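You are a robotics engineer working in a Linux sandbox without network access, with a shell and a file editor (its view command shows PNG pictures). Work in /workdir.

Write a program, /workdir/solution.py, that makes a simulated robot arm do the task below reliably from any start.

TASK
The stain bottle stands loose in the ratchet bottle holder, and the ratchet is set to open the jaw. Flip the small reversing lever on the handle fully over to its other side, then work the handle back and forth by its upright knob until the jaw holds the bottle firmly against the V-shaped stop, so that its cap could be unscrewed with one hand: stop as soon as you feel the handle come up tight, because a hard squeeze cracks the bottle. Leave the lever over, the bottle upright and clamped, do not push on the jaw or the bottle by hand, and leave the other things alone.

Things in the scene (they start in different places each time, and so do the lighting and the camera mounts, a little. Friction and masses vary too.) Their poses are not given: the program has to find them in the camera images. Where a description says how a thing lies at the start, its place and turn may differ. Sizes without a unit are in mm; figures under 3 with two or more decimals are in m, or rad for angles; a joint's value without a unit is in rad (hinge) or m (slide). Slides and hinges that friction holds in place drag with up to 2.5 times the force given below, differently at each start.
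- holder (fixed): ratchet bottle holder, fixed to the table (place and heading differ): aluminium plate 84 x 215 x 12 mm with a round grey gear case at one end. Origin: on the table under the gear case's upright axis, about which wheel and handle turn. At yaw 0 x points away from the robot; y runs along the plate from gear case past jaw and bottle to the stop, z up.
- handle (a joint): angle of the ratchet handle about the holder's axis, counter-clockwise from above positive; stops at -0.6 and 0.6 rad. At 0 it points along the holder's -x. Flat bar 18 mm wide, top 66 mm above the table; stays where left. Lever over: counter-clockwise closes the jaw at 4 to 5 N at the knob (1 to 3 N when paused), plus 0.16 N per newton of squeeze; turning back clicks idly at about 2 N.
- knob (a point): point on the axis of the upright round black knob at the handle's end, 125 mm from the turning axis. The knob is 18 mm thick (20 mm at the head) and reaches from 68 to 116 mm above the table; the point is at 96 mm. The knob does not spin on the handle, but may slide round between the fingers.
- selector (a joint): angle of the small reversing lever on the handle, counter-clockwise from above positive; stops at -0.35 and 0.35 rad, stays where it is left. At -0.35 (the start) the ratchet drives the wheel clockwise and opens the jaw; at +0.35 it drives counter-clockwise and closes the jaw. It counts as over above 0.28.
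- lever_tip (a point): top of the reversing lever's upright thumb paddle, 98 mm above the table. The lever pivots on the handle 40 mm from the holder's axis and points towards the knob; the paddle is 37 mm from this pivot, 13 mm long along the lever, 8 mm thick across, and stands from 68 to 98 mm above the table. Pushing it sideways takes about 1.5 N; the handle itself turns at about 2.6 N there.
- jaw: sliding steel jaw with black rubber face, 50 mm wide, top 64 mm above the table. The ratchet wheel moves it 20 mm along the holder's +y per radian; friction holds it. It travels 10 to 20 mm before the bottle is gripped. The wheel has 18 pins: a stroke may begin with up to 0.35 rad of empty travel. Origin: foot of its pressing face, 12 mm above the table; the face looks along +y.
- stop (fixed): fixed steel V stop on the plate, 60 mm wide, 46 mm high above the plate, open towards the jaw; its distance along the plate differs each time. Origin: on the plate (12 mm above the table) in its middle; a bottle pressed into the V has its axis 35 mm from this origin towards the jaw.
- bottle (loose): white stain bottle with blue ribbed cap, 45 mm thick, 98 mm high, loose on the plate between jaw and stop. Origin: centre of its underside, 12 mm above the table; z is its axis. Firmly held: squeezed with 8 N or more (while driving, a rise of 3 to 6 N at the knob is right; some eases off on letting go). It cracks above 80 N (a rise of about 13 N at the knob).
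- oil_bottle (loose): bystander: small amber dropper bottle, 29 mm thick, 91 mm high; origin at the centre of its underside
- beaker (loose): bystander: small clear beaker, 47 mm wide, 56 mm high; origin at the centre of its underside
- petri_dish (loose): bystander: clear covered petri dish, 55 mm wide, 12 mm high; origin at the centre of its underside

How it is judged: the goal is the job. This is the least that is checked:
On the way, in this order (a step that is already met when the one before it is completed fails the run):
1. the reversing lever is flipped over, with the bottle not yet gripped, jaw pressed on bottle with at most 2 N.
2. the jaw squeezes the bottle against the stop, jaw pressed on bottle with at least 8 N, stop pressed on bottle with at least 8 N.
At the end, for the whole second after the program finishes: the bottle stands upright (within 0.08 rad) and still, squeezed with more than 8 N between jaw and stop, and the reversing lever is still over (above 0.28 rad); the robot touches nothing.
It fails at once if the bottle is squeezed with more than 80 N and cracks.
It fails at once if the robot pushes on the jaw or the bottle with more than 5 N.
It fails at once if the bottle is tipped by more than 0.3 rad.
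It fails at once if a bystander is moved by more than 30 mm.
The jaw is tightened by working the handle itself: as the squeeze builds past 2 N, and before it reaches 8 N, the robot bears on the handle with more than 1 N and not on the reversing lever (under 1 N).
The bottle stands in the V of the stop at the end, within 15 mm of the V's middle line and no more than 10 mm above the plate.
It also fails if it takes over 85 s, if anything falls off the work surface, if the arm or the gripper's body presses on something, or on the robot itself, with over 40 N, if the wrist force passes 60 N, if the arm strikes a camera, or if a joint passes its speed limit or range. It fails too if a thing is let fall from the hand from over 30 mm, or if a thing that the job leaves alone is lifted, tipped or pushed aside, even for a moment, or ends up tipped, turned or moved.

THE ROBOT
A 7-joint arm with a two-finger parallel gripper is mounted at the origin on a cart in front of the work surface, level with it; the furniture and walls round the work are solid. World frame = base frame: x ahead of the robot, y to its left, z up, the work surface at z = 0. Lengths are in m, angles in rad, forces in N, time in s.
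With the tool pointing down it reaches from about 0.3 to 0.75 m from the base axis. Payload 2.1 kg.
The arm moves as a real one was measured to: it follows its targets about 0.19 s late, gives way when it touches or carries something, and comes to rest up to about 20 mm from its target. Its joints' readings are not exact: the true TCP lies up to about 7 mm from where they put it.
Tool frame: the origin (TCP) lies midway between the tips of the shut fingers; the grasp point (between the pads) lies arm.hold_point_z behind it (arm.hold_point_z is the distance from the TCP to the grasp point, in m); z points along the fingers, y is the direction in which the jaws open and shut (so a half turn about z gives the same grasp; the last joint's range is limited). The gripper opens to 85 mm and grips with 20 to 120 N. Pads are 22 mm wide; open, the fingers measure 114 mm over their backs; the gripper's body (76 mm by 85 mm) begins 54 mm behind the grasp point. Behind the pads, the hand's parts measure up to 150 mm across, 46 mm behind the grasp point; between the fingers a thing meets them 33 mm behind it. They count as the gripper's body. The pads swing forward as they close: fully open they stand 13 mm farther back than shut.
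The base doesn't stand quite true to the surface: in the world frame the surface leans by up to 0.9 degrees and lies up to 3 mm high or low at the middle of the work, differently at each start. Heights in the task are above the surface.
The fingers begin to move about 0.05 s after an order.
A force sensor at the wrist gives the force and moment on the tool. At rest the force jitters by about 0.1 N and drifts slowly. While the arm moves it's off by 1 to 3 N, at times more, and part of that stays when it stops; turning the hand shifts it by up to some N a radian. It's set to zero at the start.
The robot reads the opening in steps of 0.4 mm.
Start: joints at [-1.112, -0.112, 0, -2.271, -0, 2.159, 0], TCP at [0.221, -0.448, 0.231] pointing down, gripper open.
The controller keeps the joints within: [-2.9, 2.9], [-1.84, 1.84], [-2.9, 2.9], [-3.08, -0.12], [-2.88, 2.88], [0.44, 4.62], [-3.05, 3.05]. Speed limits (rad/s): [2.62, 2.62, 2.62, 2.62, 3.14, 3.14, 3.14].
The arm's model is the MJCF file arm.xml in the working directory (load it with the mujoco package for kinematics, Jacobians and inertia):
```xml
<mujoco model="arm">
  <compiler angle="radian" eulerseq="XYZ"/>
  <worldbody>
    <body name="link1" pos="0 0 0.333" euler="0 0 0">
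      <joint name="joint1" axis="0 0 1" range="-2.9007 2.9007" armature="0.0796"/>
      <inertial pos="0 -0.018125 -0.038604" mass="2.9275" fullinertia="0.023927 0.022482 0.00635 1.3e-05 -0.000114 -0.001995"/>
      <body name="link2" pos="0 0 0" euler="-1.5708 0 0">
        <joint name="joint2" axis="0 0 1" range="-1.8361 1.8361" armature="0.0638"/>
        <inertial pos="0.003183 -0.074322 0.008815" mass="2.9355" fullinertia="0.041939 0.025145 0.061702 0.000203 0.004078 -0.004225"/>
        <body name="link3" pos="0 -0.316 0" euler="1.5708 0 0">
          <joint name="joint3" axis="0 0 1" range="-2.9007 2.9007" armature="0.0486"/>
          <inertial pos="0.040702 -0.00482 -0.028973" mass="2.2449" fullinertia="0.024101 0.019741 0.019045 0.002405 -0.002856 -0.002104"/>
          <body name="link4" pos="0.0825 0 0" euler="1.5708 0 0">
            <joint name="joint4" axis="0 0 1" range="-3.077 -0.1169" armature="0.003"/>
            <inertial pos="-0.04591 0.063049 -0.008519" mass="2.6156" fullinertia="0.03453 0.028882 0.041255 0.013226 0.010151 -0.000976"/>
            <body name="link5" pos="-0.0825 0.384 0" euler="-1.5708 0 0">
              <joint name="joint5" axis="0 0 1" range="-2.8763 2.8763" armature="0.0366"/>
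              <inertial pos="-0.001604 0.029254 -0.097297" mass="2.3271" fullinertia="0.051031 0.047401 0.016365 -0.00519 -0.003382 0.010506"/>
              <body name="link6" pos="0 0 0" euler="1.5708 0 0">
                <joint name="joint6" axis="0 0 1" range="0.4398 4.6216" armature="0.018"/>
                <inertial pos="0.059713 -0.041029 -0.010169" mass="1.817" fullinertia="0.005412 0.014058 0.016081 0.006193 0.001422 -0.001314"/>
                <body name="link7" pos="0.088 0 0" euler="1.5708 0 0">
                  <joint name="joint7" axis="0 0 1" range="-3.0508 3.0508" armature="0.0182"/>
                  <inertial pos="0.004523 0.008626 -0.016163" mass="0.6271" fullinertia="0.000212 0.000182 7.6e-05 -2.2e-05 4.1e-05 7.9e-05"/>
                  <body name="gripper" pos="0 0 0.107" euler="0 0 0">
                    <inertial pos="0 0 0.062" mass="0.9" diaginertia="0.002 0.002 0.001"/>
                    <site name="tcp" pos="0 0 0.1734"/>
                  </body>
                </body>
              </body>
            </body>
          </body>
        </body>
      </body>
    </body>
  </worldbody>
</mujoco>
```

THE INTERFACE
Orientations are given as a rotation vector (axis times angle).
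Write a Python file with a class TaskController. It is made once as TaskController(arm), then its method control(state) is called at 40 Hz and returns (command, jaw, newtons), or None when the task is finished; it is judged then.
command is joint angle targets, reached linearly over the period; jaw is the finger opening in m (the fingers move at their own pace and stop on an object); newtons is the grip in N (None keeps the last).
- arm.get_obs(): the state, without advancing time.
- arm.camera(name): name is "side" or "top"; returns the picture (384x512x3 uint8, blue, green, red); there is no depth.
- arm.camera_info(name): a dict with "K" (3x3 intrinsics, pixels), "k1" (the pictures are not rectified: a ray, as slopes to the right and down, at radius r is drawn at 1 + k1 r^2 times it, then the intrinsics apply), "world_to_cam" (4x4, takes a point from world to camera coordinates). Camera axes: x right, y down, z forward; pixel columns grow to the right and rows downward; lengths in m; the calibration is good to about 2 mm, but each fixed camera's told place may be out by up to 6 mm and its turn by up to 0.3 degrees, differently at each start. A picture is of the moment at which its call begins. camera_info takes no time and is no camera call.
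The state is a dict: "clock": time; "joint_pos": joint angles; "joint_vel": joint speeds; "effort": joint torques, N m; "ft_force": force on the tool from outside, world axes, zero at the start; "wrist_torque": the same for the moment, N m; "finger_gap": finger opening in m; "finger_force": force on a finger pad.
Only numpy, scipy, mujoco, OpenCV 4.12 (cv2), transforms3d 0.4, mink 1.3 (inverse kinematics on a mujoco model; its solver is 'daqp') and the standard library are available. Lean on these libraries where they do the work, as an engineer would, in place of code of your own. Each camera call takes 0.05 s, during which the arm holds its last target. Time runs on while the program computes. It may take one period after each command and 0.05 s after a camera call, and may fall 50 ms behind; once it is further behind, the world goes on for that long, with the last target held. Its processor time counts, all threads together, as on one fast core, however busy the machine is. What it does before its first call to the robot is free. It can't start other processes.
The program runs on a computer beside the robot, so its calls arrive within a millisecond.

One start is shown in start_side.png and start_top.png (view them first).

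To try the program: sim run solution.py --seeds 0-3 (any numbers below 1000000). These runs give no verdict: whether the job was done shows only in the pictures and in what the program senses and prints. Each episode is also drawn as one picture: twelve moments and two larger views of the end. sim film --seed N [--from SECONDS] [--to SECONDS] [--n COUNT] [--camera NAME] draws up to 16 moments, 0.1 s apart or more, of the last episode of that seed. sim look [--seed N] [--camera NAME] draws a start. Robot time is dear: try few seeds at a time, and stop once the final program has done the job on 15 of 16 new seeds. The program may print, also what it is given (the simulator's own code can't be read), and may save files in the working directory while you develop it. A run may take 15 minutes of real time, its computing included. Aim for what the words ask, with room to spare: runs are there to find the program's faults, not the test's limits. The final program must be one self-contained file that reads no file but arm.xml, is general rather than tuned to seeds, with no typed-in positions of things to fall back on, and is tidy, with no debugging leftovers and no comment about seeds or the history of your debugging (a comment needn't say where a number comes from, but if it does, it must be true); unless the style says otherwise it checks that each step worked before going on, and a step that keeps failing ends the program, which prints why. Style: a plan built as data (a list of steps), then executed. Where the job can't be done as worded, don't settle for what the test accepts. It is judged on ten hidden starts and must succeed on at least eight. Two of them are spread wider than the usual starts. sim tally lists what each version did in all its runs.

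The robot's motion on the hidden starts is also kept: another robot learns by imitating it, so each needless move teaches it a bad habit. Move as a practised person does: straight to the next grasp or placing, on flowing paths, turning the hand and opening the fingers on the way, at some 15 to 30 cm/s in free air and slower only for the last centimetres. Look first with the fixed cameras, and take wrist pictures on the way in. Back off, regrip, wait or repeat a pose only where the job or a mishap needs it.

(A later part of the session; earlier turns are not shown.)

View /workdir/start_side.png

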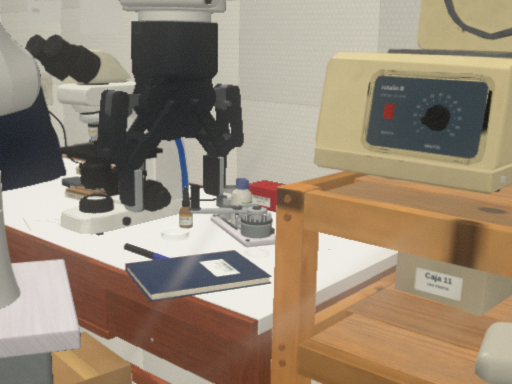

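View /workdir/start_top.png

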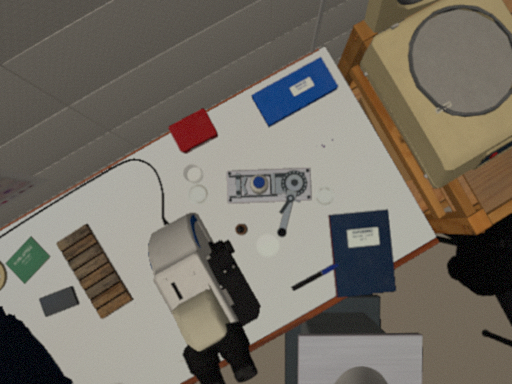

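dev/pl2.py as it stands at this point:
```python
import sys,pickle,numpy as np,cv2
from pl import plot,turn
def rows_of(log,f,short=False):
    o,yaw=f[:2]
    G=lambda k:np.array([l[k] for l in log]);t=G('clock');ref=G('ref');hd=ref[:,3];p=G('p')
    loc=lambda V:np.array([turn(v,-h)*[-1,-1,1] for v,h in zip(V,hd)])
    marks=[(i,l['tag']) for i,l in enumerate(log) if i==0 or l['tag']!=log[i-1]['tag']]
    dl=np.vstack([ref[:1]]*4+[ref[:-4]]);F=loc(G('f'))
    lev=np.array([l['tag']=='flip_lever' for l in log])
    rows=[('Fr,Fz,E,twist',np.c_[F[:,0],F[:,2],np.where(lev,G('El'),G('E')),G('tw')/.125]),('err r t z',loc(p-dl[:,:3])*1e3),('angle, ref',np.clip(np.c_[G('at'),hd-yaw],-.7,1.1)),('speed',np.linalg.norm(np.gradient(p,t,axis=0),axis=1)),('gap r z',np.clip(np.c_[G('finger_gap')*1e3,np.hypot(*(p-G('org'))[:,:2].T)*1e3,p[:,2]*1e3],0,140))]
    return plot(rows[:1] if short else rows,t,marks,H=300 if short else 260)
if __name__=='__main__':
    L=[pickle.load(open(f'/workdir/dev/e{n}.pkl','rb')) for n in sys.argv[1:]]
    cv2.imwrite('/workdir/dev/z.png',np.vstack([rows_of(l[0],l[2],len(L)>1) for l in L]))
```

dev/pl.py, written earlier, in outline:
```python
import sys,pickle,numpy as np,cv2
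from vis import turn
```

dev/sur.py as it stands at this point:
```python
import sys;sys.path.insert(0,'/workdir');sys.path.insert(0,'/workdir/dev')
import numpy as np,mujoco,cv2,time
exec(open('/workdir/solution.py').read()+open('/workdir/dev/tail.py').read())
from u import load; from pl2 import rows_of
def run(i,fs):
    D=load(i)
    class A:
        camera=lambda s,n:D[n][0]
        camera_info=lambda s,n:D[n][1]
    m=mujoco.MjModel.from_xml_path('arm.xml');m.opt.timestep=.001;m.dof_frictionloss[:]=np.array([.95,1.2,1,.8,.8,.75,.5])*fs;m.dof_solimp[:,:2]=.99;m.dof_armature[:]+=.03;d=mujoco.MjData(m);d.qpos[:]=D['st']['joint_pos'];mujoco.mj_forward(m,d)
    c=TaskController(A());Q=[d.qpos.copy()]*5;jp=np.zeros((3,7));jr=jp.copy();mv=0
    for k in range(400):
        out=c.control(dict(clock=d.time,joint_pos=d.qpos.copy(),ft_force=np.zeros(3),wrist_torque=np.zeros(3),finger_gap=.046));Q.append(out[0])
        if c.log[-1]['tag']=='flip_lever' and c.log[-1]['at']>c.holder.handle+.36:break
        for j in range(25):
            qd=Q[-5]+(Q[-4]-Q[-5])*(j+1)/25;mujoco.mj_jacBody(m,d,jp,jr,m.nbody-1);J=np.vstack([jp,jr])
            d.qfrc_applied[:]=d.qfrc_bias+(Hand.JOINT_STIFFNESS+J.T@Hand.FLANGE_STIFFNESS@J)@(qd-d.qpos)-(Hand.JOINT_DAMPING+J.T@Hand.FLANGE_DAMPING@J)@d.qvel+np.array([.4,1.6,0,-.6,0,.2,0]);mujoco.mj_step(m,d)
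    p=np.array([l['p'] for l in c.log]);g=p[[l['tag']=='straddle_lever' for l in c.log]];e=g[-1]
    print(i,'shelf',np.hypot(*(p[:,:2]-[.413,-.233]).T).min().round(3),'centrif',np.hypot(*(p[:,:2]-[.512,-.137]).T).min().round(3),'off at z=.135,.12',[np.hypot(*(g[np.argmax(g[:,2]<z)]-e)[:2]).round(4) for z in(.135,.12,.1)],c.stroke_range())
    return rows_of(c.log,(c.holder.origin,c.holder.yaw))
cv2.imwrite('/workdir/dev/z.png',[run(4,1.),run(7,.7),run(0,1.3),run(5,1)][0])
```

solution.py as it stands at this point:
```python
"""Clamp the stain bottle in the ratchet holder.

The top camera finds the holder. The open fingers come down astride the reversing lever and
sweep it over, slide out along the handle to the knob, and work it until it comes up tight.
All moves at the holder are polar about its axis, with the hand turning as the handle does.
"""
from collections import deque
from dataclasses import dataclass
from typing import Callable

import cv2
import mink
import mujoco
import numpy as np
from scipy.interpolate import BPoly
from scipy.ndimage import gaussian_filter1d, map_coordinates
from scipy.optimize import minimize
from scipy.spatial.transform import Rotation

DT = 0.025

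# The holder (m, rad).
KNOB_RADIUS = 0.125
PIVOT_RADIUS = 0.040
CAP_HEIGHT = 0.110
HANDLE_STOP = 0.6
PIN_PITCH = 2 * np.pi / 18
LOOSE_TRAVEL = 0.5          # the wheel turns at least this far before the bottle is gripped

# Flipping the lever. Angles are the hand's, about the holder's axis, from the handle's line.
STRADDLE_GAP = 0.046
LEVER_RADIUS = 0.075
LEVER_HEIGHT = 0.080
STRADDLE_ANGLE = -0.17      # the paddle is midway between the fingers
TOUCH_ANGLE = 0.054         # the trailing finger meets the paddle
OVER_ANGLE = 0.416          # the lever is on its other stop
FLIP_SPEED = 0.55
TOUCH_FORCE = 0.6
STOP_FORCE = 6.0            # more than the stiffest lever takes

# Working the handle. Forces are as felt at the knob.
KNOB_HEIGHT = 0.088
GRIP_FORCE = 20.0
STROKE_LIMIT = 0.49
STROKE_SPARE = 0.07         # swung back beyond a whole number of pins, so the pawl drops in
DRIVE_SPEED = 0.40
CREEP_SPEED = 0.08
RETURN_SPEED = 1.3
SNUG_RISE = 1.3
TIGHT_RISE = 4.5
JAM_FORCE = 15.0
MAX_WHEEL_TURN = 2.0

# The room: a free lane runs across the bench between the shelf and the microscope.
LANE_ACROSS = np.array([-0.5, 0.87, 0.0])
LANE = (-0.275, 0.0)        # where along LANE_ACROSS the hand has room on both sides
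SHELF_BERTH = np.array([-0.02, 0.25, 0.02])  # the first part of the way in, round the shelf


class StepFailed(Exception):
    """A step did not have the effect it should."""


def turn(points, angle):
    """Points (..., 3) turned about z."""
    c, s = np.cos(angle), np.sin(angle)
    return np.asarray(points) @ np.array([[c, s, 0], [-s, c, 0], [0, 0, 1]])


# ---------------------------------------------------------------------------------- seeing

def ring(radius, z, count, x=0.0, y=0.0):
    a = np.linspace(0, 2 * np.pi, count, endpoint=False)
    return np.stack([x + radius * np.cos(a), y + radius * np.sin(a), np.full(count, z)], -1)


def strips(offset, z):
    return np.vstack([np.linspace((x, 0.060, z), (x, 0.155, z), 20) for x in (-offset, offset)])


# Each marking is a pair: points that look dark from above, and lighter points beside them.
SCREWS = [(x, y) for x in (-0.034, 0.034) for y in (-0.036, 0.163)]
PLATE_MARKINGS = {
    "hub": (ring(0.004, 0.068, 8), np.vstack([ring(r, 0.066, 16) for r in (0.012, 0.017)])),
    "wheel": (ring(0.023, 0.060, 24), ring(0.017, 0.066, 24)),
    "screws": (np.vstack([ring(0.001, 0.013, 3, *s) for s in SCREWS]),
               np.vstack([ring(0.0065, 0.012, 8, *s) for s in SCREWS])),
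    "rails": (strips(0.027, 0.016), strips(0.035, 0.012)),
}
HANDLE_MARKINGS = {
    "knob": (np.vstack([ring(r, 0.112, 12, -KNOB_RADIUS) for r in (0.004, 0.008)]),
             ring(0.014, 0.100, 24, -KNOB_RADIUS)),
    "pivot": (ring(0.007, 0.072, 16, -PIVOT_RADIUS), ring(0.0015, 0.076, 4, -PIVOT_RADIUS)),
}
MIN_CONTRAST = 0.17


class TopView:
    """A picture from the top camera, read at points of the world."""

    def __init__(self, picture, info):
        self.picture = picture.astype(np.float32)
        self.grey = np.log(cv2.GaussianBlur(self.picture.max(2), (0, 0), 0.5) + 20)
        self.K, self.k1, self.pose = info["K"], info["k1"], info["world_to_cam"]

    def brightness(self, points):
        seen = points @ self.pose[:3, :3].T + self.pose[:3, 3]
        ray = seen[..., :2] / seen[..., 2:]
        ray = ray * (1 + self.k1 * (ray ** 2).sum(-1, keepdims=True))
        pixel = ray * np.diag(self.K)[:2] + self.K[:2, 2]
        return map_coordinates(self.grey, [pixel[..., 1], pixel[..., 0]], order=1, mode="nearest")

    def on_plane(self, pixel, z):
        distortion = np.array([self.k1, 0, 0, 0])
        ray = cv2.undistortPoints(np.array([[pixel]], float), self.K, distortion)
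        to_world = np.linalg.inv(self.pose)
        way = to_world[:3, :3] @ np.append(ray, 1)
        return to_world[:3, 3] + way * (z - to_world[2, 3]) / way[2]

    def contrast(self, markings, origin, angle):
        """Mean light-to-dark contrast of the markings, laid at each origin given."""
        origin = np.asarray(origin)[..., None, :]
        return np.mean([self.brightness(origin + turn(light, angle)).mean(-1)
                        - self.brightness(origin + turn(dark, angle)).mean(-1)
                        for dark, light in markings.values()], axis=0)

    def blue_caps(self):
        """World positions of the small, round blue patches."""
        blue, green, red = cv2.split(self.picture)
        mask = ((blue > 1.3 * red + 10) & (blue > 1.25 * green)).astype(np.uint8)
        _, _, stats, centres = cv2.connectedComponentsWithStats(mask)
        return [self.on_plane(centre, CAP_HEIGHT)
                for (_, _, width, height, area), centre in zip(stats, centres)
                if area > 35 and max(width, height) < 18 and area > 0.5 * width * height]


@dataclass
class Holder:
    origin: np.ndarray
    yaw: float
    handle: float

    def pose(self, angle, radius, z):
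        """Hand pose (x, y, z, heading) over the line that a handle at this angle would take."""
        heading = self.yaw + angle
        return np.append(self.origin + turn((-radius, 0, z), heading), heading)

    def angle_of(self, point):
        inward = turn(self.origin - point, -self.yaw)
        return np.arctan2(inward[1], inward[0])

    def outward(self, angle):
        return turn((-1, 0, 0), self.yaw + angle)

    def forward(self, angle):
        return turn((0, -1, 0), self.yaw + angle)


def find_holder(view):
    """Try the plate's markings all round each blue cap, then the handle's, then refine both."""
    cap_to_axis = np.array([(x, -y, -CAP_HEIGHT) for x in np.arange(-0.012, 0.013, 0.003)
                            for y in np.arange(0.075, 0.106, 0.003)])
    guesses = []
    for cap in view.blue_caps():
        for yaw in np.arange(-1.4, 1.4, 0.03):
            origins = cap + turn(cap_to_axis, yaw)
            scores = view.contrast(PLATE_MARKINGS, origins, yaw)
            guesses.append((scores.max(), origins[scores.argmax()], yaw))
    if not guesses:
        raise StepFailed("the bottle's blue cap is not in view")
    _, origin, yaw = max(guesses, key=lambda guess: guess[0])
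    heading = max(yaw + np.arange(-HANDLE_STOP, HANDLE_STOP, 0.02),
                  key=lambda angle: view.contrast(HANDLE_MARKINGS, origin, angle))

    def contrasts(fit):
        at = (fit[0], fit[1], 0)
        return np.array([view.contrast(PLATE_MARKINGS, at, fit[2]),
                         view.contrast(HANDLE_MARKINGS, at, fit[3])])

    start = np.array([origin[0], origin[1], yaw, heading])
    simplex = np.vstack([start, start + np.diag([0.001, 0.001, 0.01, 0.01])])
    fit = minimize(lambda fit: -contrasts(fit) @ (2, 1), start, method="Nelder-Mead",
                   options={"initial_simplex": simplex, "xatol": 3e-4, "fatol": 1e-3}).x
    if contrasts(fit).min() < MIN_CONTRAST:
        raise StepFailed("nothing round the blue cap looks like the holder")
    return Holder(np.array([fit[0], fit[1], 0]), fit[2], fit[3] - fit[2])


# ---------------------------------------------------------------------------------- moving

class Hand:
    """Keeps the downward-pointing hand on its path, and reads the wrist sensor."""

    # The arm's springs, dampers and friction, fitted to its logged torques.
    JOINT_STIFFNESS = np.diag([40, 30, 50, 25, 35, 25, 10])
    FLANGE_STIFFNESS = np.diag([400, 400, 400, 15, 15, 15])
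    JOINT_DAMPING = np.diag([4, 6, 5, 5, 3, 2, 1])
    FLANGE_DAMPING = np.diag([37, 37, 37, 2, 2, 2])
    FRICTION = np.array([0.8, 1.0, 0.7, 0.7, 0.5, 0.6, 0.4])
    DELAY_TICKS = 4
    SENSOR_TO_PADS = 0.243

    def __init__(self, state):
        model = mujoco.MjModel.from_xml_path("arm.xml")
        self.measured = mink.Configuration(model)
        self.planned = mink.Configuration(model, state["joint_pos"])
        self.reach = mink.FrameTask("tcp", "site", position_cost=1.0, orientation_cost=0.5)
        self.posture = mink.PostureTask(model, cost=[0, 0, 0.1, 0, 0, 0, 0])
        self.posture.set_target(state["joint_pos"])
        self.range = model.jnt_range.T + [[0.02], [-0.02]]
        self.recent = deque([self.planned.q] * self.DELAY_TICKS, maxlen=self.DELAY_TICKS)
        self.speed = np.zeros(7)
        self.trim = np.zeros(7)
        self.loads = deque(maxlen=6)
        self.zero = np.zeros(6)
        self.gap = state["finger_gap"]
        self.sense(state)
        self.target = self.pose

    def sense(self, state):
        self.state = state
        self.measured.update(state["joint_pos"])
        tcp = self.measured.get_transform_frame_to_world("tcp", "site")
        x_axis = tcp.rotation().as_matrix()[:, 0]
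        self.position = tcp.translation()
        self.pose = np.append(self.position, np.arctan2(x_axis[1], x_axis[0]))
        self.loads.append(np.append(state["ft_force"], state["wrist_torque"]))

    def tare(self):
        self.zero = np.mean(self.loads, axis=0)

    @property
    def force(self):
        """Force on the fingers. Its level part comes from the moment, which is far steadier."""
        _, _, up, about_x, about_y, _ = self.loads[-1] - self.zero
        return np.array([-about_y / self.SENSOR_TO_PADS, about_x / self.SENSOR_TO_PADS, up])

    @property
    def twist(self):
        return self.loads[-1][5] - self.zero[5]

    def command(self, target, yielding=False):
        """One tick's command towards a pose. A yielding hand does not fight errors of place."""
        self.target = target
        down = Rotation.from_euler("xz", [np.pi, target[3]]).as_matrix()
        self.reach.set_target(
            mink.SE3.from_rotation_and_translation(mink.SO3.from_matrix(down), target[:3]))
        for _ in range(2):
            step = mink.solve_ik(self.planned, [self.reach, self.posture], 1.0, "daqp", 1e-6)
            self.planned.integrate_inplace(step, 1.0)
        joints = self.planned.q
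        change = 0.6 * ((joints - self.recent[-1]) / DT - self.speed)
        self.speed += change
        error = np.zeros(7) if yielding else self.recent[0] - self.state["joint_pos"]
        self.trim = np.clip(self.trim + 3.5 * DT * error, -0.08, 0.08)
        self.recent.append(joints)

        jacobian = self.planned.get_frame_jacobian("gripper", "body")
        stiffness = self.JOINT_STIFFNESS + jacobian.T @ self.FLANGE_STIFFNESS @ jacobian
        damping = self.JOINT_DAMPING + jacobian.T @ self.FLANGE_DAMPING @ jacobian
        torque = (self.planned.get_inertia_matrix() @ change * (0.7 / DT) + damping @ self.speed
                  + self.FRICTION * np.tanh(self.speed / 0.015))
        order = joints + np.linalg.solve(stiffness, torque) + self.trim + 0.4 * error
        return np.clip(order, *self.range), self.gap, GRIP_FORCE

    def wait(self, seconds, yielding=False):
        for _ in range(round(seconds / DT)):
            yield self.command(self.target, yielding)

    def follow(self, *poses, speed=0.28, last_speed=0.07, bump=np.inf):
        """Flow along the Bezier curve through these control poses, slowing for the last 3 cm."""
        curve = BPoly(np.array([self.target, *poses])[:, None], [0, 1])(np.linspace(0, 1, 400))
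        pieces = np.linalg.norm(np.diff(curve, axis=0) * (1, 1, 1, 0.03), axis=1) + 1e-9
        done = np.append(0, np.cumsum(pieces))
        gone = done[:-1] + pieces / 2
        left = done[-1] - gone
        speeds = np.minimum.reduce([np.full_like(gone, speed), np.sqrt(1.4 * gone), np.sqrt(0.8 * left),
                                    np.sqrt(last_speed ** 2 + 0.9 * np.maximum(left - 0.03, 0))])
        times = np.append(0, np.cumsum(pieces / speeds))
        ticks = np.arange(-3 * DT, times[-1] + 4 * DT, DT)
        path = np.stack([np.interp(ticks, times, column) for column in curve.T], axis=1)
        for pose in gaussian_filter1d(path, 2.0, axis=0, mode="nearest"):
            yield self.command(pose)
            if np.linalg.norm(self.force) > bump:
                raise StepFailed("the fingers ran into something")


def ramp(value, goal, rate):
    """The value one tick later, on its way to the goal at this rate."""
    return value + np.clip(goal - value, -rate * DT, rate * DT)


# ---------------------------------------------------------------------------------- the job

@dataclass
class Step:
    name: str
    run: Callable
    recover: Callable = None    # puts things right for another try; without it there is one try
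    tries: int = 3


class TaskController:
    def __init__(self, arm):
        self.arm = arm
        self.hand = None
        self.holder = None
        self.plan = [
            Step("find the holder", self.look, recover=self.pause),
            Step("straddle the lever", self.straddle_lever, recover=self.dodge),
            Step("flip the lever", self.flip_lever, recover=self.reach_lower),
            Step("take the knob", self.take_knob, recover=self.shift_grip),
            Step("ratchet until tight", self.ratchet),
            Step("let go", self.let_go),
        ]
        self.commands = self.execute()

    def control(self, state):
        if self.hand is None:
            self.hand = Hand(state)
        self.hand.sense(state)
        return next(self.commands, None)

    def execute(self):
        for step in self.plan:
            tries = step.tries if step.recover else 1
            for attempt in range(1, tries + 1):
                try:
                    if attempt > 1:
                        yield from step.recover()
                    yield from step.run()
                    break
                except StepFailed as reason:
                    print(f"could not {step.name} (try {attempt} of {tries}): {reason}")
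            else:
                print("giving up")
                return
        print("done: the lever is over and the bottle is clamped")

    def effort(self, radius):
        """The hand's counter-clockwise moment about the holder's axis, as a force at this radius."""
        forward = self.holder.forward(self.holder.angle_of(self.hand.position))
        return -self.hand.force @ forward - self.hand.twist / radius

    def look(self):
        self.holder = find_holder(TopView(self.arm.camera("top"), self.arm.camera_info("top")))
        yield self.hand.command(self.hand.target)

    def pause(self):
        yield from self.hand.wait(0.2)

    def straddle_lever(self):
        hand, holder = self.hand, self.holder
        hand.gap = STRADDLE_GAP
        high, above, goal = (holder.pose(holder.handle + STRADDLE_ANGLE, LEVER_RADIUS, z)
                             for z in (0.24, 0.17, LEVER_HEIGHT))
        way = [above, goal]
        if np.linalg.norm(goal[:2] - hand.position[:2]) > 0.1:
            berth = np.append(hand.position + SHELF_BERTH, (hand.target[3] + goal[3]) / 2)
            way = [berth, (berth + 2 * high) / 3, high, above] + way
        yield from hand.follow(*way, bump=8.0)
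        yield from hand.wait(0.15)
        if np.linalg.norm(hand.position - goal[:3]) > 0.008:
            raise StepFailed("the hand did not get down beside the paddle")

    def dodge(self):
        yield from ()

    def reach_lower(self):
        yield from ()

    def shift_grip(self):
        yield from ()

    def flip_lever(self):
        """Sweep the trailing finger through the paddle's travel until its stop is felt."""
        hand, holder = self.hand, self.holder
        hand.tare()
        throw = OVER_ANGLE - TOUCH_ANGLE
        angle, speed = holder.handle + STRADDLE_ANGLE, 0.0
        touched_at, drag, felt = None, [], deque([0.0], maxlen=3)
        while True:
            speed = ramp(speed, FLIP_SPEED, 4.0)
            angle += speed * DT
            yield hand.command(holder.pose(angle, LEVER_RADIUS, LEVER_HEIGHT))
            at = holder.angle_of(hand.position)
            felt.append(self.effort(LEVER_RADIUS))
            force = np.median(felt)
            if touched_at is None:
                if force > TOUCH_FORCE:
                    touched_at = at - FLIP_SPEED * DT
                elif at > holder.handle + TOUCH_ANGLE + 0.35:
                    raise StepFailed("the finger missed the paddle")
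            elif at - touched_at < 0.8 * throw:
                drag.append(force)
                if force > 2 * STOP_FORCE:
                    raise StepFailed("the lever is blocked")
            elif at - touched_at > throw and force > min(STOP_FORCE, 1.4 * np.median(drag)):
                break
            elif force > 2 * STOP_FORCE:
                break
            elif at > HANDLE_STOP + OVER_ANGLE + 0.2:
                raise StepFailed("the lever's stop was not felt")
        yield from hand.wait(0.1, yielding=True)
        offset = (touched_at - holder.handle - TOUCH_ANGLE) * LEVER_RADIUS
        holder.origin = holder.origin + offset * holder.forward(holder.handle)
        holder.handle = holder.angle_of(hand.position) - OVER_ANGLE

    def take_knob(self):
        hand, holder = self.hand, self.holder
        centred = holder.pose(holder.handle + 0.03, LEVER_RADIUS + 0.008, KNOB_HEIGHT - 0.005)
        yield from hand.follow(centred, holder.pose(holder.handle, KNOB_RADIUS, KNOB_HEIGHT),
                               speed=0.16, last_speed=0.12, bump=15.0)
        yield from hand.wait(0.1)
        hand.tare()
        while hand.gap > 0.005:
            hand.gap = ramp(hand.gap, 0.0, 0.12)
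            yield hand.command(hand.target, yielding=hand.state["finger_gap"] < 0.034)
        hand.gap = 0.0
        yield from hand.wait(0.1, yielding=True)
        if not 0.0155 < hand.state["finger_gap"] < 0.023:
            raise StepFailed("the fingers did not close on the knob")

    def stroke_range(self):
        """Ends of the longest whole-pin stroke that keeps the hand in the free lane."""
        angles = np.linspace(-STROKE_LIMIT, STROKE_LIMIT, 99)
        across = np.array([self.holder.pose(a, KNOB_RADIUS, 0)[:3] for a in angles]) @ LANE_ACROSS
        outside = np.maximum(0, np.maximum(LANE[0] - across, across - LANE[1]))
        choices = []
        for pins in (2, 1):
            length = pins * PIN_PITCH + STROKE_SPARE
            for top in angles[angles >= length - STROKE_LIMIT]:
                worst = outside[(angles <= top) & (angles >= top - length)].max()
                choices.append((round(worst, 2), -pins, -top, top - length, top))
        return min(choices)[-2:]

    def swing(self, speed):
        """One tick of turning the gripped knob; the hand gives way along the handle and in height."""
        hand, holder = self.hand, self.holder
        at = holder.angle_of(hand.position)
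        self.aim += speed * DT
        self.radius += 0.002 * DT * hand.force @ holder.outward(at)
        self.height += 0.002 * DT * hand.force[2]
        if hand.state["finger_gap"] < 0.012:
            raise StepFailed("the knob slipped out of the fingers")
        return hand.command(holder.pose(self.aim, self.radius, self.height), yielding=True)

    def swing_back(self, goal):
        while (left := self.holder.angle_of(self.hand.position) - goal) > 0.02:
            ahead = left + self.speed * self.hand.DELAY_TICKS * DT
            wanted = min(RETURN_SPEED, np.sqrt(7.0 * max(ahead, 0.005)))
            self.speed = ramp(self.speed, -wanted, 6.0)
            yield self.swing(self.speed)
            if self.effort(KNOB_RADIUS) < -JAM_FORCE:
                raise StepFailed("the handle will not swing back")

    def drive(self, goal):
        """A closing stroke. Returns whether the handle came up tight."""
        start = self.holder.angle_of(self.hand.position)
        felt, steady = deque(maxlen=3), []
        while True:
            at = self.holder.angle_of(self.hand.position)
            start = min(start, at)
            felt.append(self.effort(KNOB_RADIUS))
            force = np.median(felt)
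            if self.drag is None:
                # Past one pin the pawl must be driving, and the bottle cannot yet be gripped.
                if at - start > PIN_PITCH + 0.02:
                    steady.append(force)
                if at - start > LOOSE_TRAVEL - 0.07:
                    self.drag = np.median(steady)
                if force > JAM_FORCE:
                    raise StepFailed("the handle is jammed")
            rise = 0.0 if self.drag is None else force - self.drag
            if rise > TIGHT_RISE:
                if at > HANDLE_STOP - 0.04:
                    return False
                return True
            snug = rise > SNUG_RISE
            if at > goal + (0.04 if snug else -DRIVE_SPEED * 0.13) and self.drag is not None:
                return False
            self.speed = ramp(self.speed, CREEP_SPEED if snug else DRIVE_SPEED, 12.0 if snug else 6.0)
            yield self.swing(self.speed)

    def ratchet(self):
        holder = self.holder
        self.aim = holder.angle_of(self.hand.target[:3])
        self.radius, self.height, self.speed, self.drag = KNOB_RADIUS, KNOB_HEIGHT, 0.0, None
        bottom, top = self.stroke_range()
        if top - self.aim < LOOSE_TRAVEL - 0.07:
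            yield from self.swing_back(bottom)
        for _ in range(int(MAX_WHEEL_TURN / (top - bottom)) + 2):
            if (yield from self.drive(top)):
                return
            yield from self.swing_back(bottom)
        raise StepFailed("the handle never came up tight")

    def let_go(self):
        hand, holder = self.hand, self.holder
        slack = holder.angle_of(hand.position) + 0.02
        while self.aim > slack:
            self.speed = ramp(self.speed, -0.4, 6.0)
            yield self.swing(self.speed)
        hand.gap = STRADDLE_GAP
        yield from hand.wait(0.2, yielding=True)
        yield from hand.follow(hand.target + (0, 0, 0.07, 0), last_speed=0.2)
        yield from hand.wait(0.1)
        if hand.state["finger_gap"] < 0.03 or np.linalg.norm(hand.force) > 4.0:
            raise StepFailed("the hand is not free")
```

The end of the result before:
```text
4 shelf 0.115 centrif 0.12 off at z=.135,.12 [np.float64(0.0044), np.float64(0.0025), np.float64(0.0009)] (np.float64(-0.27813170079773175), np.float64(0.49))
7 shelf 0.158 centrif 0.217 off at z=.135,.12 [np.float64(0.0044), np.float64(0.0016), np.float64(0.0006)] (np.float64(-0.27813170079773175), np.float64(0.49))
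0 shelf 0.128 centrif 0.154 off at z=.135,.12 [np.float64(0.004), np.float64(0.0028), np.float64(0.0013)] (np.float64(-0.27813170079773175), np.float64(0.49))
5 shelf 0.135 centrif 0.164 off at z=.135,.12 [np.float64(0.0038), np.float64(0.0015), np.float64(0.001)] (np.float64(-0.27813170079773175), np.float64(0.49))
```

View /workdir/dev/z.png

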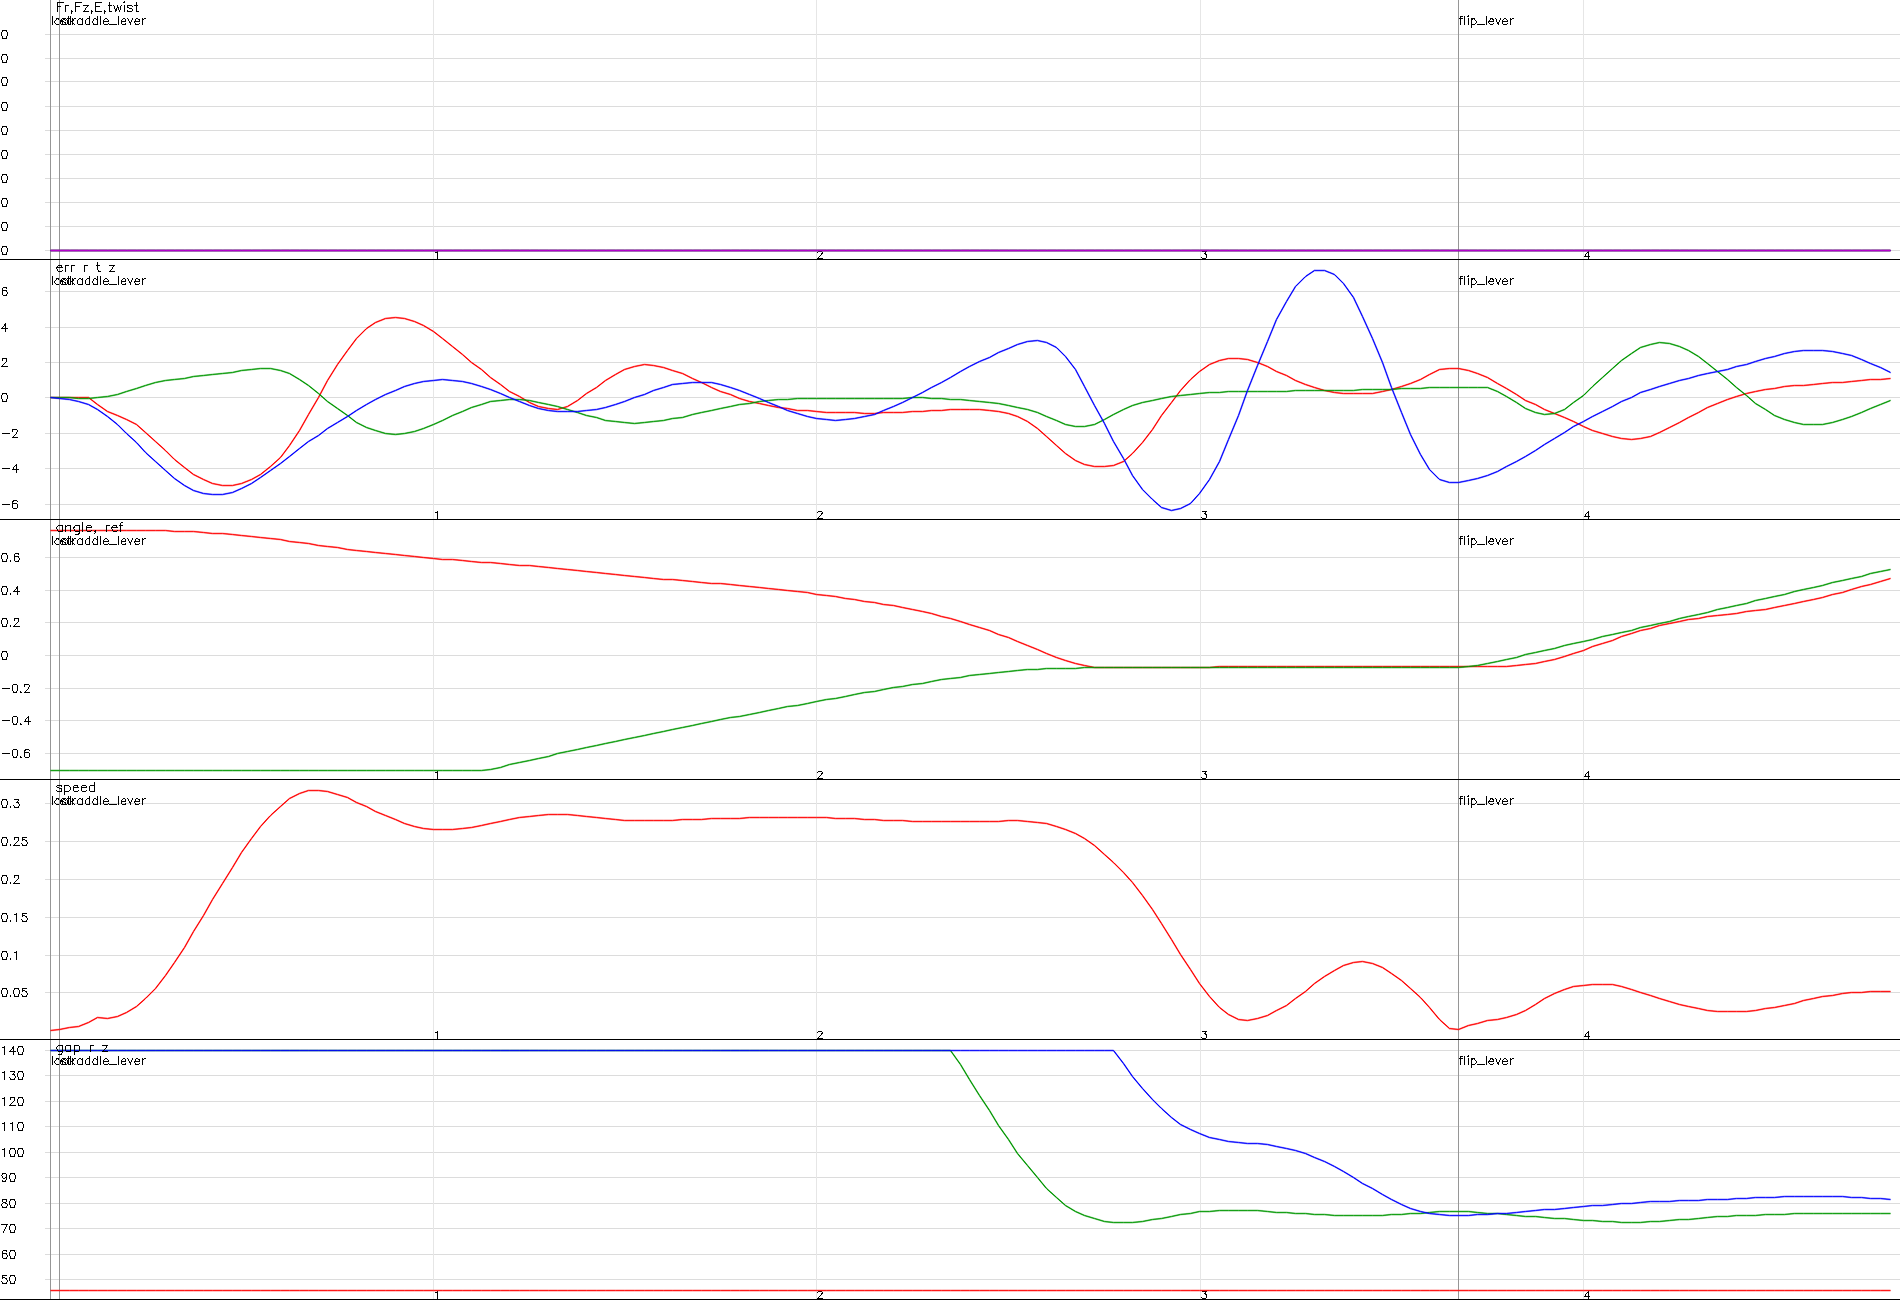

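```bash
cd /workdir; cat > dev/tune.py <<'E'
import itertools,re,sys
from multiprocessing import Pool
src=open('/workdir/dev/sur.py').read()
def ev(a):
    ki,kp,mi,fl,dt=a
    s=open('/workdir/solution.py').read().replace('3.5 * DT * error',f'{ki} * DT * error').replace('0.4 * error',f'{kp} * error').replace('(0.7 / DT)',f'({mi} / DT)').replace('change = 0.6',f'change = {fl}').replace('DELAY_TICKS = 4',f'DELAY_TICKS = {dt}')
    s=s.replace('np.sqrt(0.8 * left)','np.sqrt(0.5 * left)').replace('0.9 * np.maximum(left - 0.03','0.5 * np.maximum(left - 0.02')
    t=src.replace("open('/workdir/solution.py').read()","S").split("    p=np.array")[0]+"    return c.log\n"
    g={'S':s};exec(t,g);np=g['np'];out=[]
    for i,fs in((4,1),(7,.75),(0,1.25)):
        L=g['run'](i,fs);p=np.array([l['p'] for l in L]);r=np.array([l['ref'][:3] for l in L]);e=np.linalg.norm(p[dt:]-r[:-dt],axis=1)[-75:];out.append([np.sqrt((e**2).mean()),e.max()])
    return (np.mean(out,0)*1e3).round(2).tolist(),a
with Pool(4) as P:
    for r in sorted(P.map(ev,list(itertools.product((1.5,2.5),(0,.4),(.7,1.),(.6,1.),(4,5)))))[:12]:print(r)
E
OMP_NUM_THREADS=1 python dev/tune.py
```

```text
([1.58, 2.95], (1.5, 0.4, 0.7, 1.0, 4))
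([1.65, 2.88], (1.5, 0, 0.7, 1.0, 4))
([1.69, 3.24], (1.5, 0.4, 1.0, 1.0, 4))
([1.71, 3.07], (1.5, 0.4, 0.7, 0.6, 4))
([1.74, 3.07], (1.5, 0, 0.7, 0.6, 4))
([1.74, 3.25], (1.5, 0.4, 1.0, 0.6, 4))
([1.77, 3.8], (2.5, 0.4, 1.0, 1.0, 4))
([1.82, 3.19], (1.5, 0, 1.0, 0.6, 4))
([1.88, 3.7], (2.5, 0.4, 0.7, 1.0, 4))
([1.9, 3.66], (2.5, 0, 0.7, 1.0, 4))
([1.91, 3.37], (1.5, 0, 1.0, 1.0, 4))
([1.95, 4.0], (2.5, 0, 1.0, 1.0, 4))
```

```bash
cd /workdir; sed -i 's/3.5 \* DT \* error/1.8 * DT * error/; s/0.4 \* error/0.3 * error/; s/(0.7 \/ DT)/(0.8 \/ DT)/; s/change = 0.6/change = 0.8/; s/np.sqrt(0.8 \* left)/np.sqrt(0.5 * left)/; s/0.9 \* np.maximum(left - 0.03/0.5 * np.maximum(left - 0.02/; s/last 3 cm/last 2 cm/' solution.py
cat > dev/go.sh <<'E'
cd /workdir; cat solution.py dev/tail.py > dev/logged.py; sim run dev/logged.py --seeds $1
E
sh dev/go.sh 4; cd dev; python pl2.py 1
```

View /workdir/dev/z.png

```text
seed 4: ran (14.88 s, 0.21 s of it while the program computed)
  peaks (forces smoothed over 0.04 s; joint_speed as a share of its limit): {'wrist_N': 23.58, 'joint_speed': 0.6}
  printed:
    done: the lever is over and the bottle is clamped
    log 1 holder [0.557 0.117 0.   ] [0.46 0.16] shift [  7. -10.   0.]
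seed 4 drawn, picture: /workdir/pics/film_14_4.png
1 run
```

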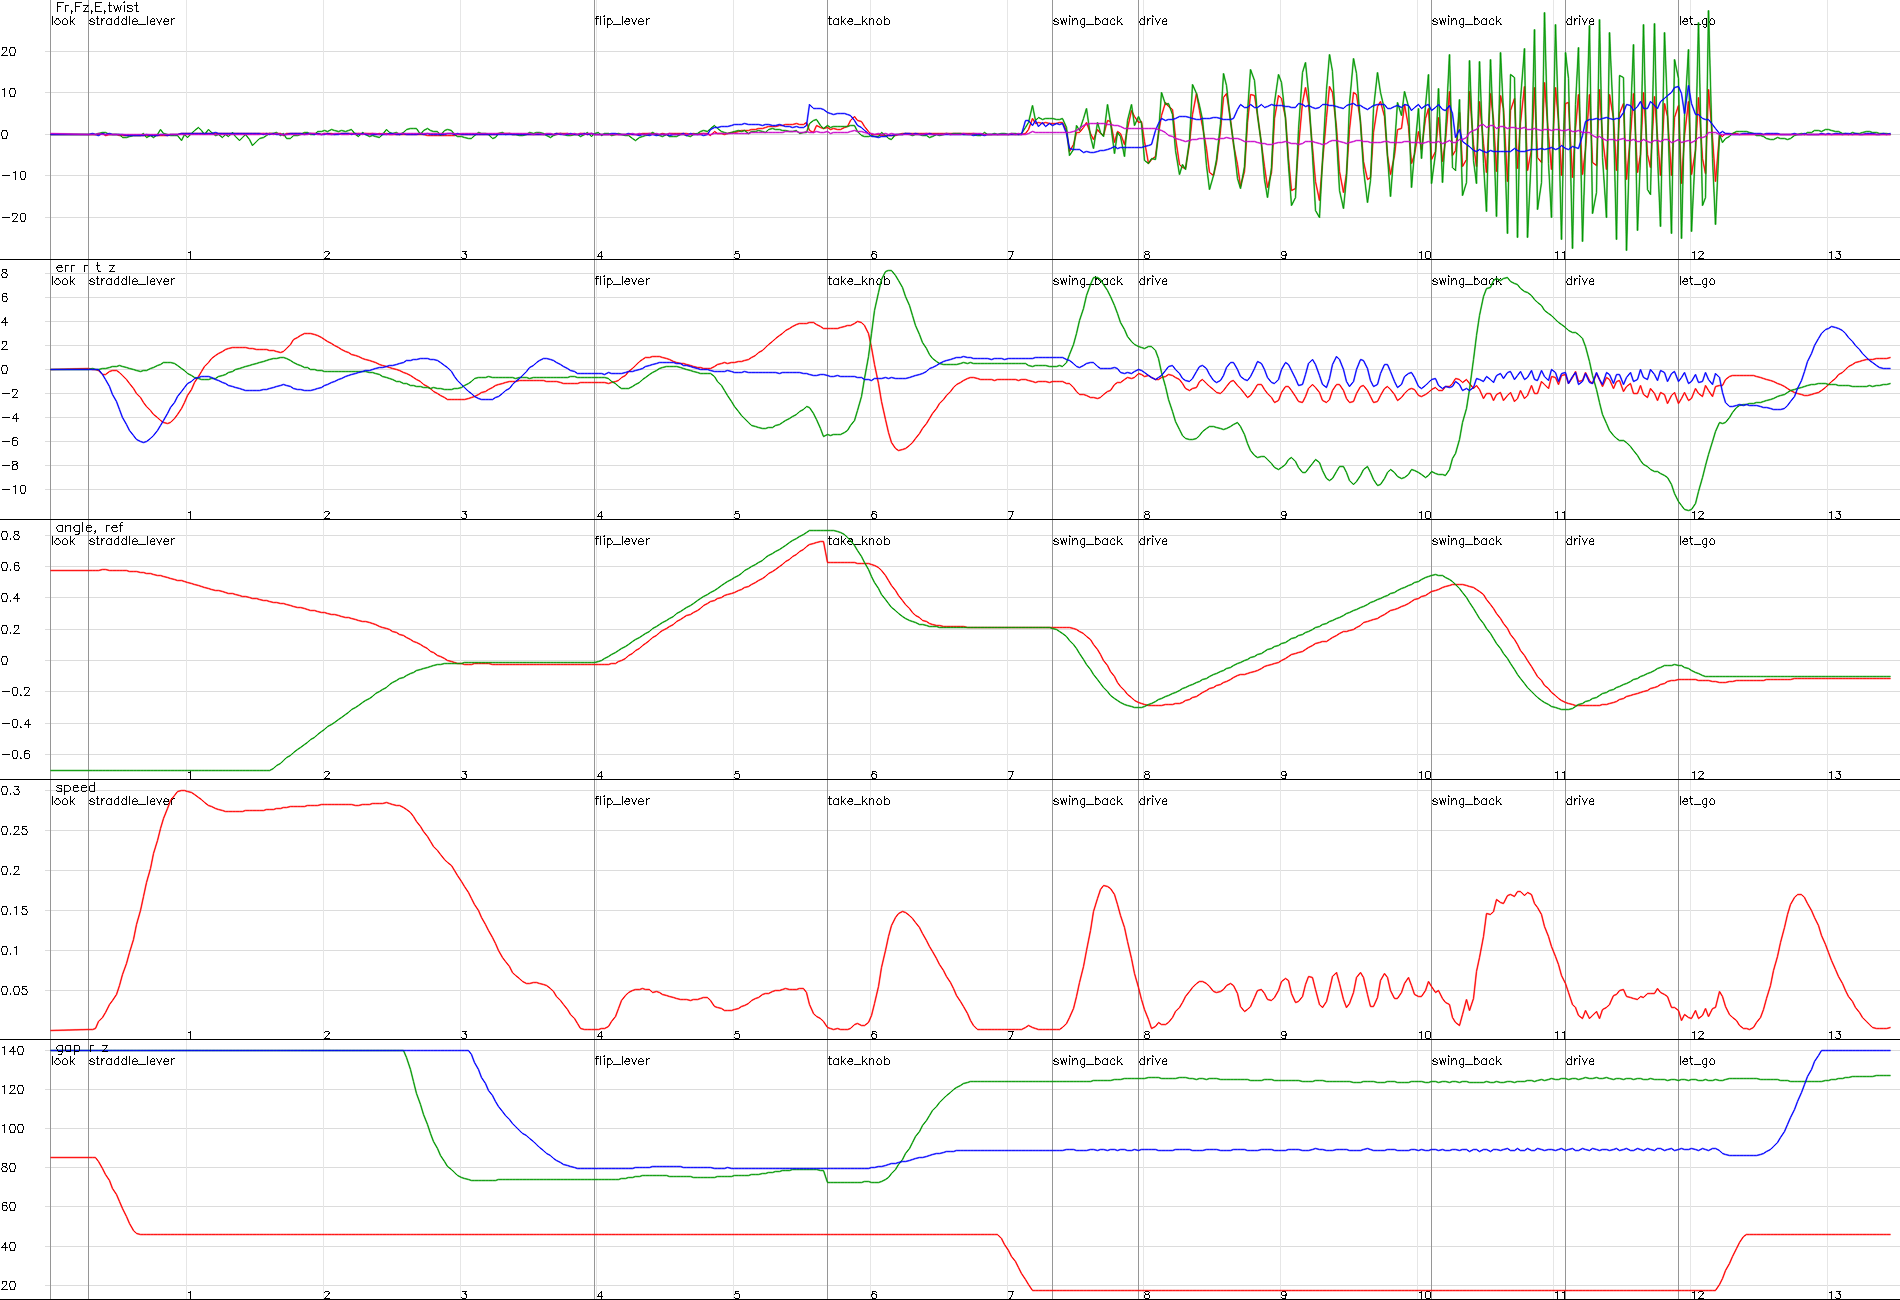

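```bash
cd /workdir/dev; cat > lev.py <<'E'
import sys,pickle,numpy as np,cv2
from pl import turn
np.set_printoptions(precision=2,suppress=True,linewidth=200)
log,pics,f=pickle.load(open(f'e{sys.argv[1]}.pkl','rb'))
for l in log:
    if l['tag']=='flip_lever' and l['El']>.3 or l['tag']=='take_knob' and 0.016<l['finger_gap']<.04:
        hd=l['pose'][3];F=turn(l['f'],-hd);Fr,Ft=-F[0],-F[1]
        # twist = a*Ft - b*Fr, b=-gap/2
        a=(l['tw']-l['finger_gap']/2*Fr)/Ft
        print(round(l['clock'],2),l['tag'],np.array([l['at'],hd-f[1],np.hypot(*(l['p']-l['org'])[:2])*1e3,l['El'],Fr,Ft,F[2],l['tw']*1e3,a*1e3,l['finger_gap']*1e3]))
E
python lev.py 1; sim film --seed 4 --from 3.9 --to 7.5 --n 6 --camera side
```

```text
4.83 flip_lever [ 0.38  0.38 75.08  1.17 -0.32 -1.14  1.34 -1.64 -4.9  45.87]
4.86 flip_lever [ 0.39  0.4  75.24  1.57  0.74 -2.05  2.19 35.51 -9.02 45.87]
4.88 flip_lever [ 0.4   0.41 75.45  1.61  0.26 -1.78  1.44 12.39 -3.63 45.87]
4.91 flip_lever [ 0.4   0.42 75.57  1.99  0.28 -2.24  0.69 18.18 -5.23 45.87]
4.93 flip_lever [ 0.41  0.44 75.64  1.91  0.15 -2.12  0.36 15.88 -5.88 45.87]
4.96 flip_lever [ 0.42  0.45 75.67  1.87  0.26 -2.1   0.18 16.95 -5.22 45.87]
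4.98 flip_lever [ 0.43  0.47 75.74  2.17  0.47 -2.35  0.54 11.76 -0.4  45.87]
5.01 flip_lever [ 0.44  0.48 75.79  2.31  0.66 -2.61  0.66 19.6  -1.73 45.87]
5.03 flip_lever [ 0.45  0.49 75.9   2.25  0.83 -2.79  0.89 37.15 -6.46 45.87]
5.06 flip_lever [ 0.45  0.51 75.97  2.46  0.95 -2.91  0.6  29.89 -2.79 45.87]
5.08 flip_lever [ 0.46  0.52 76.09  2.5   1.01 -2.87  0.85 23.49 -0.13 45.87]
5.11 flip_lever [ 0.47  0.54 76.19  2.35  1.13 -2.91  0.14 36.28 -3.58 45.87]
5.13 flip_lever [ 0.49  0.55 76.38  2.35  1.23 -3.01  0.74 42.89 -4.86 45.87]
5.16 flip_lever [ 0.5   0.56 76.59  2.39  1.38 -3.09  0.68 45.7  -4.56 45.87]
5.18 flip_lever [ 0.51  0.58 76.78  2.37  1.51 -3.17  1.03 51.8  -5.41 45.87]
5.21 flip_lever [ 0.52  0.59 77.02  2.16  1.66 -3.15  0.74 65.28 -8.62 45.87]
5.23 flip_lever [ 0.54  0.6  77.25  2.44  1.81 -3.18  0.32 46.47 -1.55 45.87]
5.26 flip_lever [ 0.55  0.62 77.49  2.3   1.94 -3.15  1.1  53.93 -3.03 45.87]
5.28 flip_lever [ 0.57  0.63 77.72  2.13  1.96 -3.13  1.34 65.23 -6.44 45.87]
5.31 flip_lever [ 0.58  0.64 77.94  2.2   2.13 -3.15  1.2  61.09 -3.86 45.87]
5.33 flip_lever [ 0.6   0.66 78.18  2.31  2.24 -3.2   1.05 56.74 -1.69 45.87]
5.36 flip_lever [ 0.61  0.67 78.34  2.22  2.32 -3.21  0.88 63.99 -3.37 45.87]
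5.38 flip_lever [ 0.63  0.68 78.55  1.92  2.43 -3.15  0.98 82.24 -8.41 45.87]
5.41 flip_lever [ 0.65  0.7  78.75  1.85  2.56 -3.11  0.67 84.45 -8.3  45.87]
5.43 flip_lever [  0.66   0.71  78.89   1.75   2.65  -3.11   0.61  92.05 -10.08  45.87]
5.46 flip_lever [ 0.68  0.73 79.01  1.93  2.71 -3.04  0.8  73.59 -3.75 45.87]
5.48 flip_lever [ 0.7   0.74 79.09  1.75  2.42 -2.76  0.25 67.52 -4.33 45.87]
5.51 flip_lever [ 0.71  0.75 79.09  1.73  2.43 -2.72  0.45 67.07 -4.16 45.87]
5.53 flip_lever [ 0.73  0.77 79.07  2.1   3.11 -3.47  0.55 94.08 -6.58 45.87]
5.56 flip_lever [ 0.74  0.78 79.13  7.27  1.43 -7.91  2.58 43.58 -1.37 45.87]
5.58 flip_lever [ 0.75  0.79 79.13  6.19  0.82 -6.89  3.39 49.77 -4.48 45.87]
5.61 flip_lever [ 0.75  0.81 78.94  6.26  2.28 -7.37  3.57 73.61 -2.9  45.87]
5.63 flip_lever [ 0.76  0.82 78.75  6.2   1.65 -7.14  2.23 61.47 -3.29 45.87]
5.66 flip_lever [ 0.76  0.83 78.64  6.06  1.32 -6.81  1.28 48.23 -2.64 45.87]
7.01 take_knob [  0.21   0.21 124.12   0.02  -0.02  -0.04  -0.16   0.88 -34.54  37.98]
7.03 take_knob [  0.21   0.21 124.13  -0.2   -0.04   0.07   0.18   9.35 139.24  34.97]
7.06 take_knob [  0.21   0.21 124.14  -0.12   0.03   0.07   0.23   3.76  43.76  31.96]
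7.08 take_knob [   0.21    0.21  124.1    -0.19   -0.01   -0.03   -0.16   16.55 -484.42   28.95]
7.11 take_knob [  0.21   0.21 124.13  -0.08  -0.1    0.11   0.2   -2.64 -12.33  25.94]
7.13 take_knob [  0.21   0.21 124.13   3.3    0.25  -3.36   1.68   5.28  -0.71  22.94]
7.16 take_knob [  0.21   0.21 124.05   3.13   1.11  -3.44   2.88  23.95  -3.69  20.3 ]
7.18 take_knob [  0.21   0.21 123.97   1.85   3.84  -2.79   6.85  71.42 -13.45  17.67]
7.21 take_knob [  0.21   0.21 123.93   3.     2.72  -3.72   3.38  54.8   -8.27  17.67]
7.23 take_knob [  0.21   0.21 123.98   1.63   2.96  -2.33   3.98  53.68 -11.78  17.67]
7.26 take_knob [  0.21   0.21 123.96   2.64   2.54  -3.32   3.56  51.63  -8.78  17.67]
7.28 take_knob [  0.21   0.21 123.96   1.65   2.78  -2.49   3.84  63.43 -15.63  17.67]
7.31 take_knob [  0.21   0.21 123.93   2.37   2.55  -3.09   3.72  54.48 -10.32  17.67]
picture: /workdir/dev/pics/part_0_4.png
```

View /workdir/dev/pics/part_0_4.png

```bash
cd /workdir/dev; cat > lev2.py <<'E'
import sys,pickle,numpy as np,mujoco
from pl import turn
np.set_printoptions(precision=1,suppress=True,linewidth=200)
m=mujoco.MjModel.from_xml_path('../arm.xml');d=mujoco.MjData(m)
for n in sys.argv[1:]:
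  log,pics,f=pickle.load(open(f'e{n}.pkl','rb'));o=f[0]
  def W(l):
    d.qpos[:]=l['joint_pos'];mujoco.mj_kinematics(m,d);R=d.site_xmat[0].reshape(3,3).copy();return R,l['wrist_torque']
  for tags in(('flip_lever','push'),('take_knob','grip')):
    I=[i for i,l in enumerate(log) if l['tag'] in tags]
    if tags[0]=='take_knob': I=[i for i in I if log[i]['finger_gap']<.04];I=list(range(I[0]-6,I[-1]))
    z=np.mean([W(l)[1] for l in log[I[0]-5:I[0]+1]],0);out=[]
    for i in I:
        R,T=W(log[i]);T=R.T@(T-z)   # tool: x inward, y forward, z down
        Ft=-T[0]/.243;Fr=-T[1]/.243;tw=-T[2];g=log[i]['finger_gap']
        if abs(Ft)>1.2: out.append([(tw+np.sign(Ft)*g/2*Fr)/Ft*1e3,(o-log[i]['p'])[:2]@R[:2,0]*1e3,R[:2,2]@R[:2,0]*243,Ft,g*1e3])
    out=np.array(out);print(n,tags[0]);print(np.array([x.mean(0) for x in np.array_split(out,min(6,len(out)))]).T if len(out) else '')
E
python lev2.py 0 1
```

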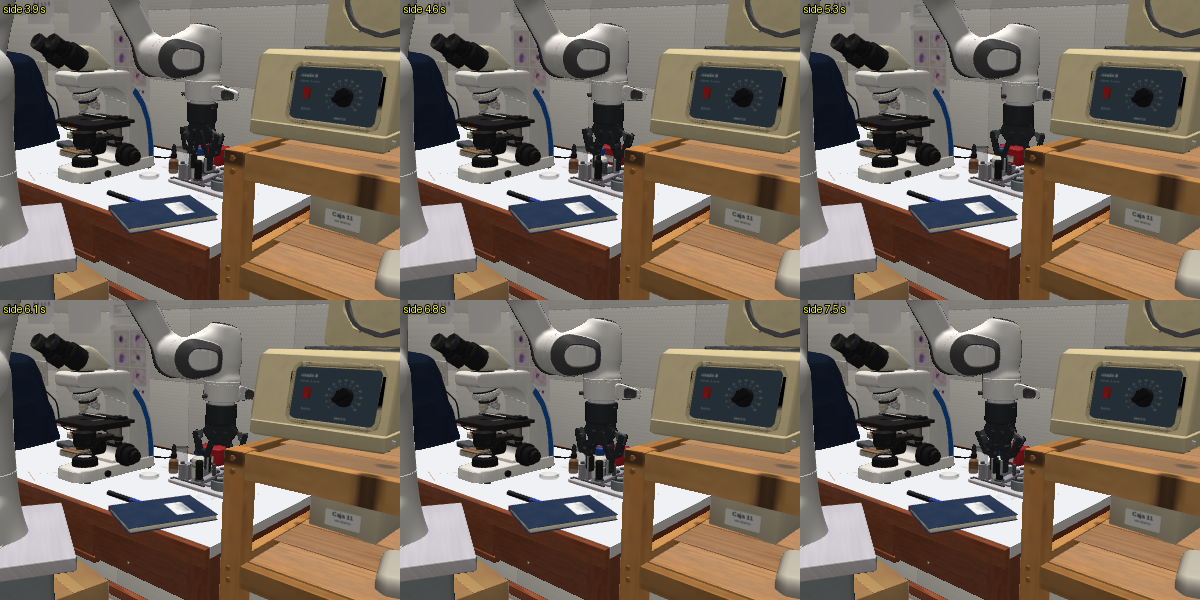

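```text
0 flip_lever
[[ 7.4  2.9 -6.5 -6.1 -5.5 -4.9]
 [71.5 73.4 74.1 73.8 73.4 72.6]
 [-2.9 -3.6 -3.5 -3.1 -1.9 -1.2]
 [-2.6 -3.  -4.1 -5.4 -7.4 -8.7]
 [60.2 60.2 60.2 60.2 60.2 60.2]]
0 take_knob
[[ -5.8  -5.   12.   21.5  28.1]
 [131.1 131.2 131.2 131.2 131.2]
 [ -1.2  -1.4  -1.5  -1.5  -1.5]
 [  4.2   4.3  -1.8  -1.6  -1.3]
 [ 24.4  20.7  17.7  17.7  17.7]]
1 flip_lever
[[-5.1 -3.8 -5.2 -4.9 -5.1 -3.4]
 [72.2 71.6 71.7 72.2 72.2 71.4]
 [-0.2 -0.9 -1.2 -1.1 -0.9 -1. ]
 [-2.1 -2.8 -3.1 -3.2 -3.  -7.2]
 [45.9 45.9 45.9 45.9 45.9 45.9]]
1 take_knob
[[ -1.9 -13.7  -8.1 -12.1  -8.7 -15.8]
 [124.1 124.  123.9 124.  124.  124. ]
 [  0.7   0.7   0.8   0.7   0.7   0.8]
 [ -3.4  -2.8  -3.7  -2.4  -3.3  -2.5]
 [ 21.6  17.7  17.7  17.7  17.7  17.7]]
```

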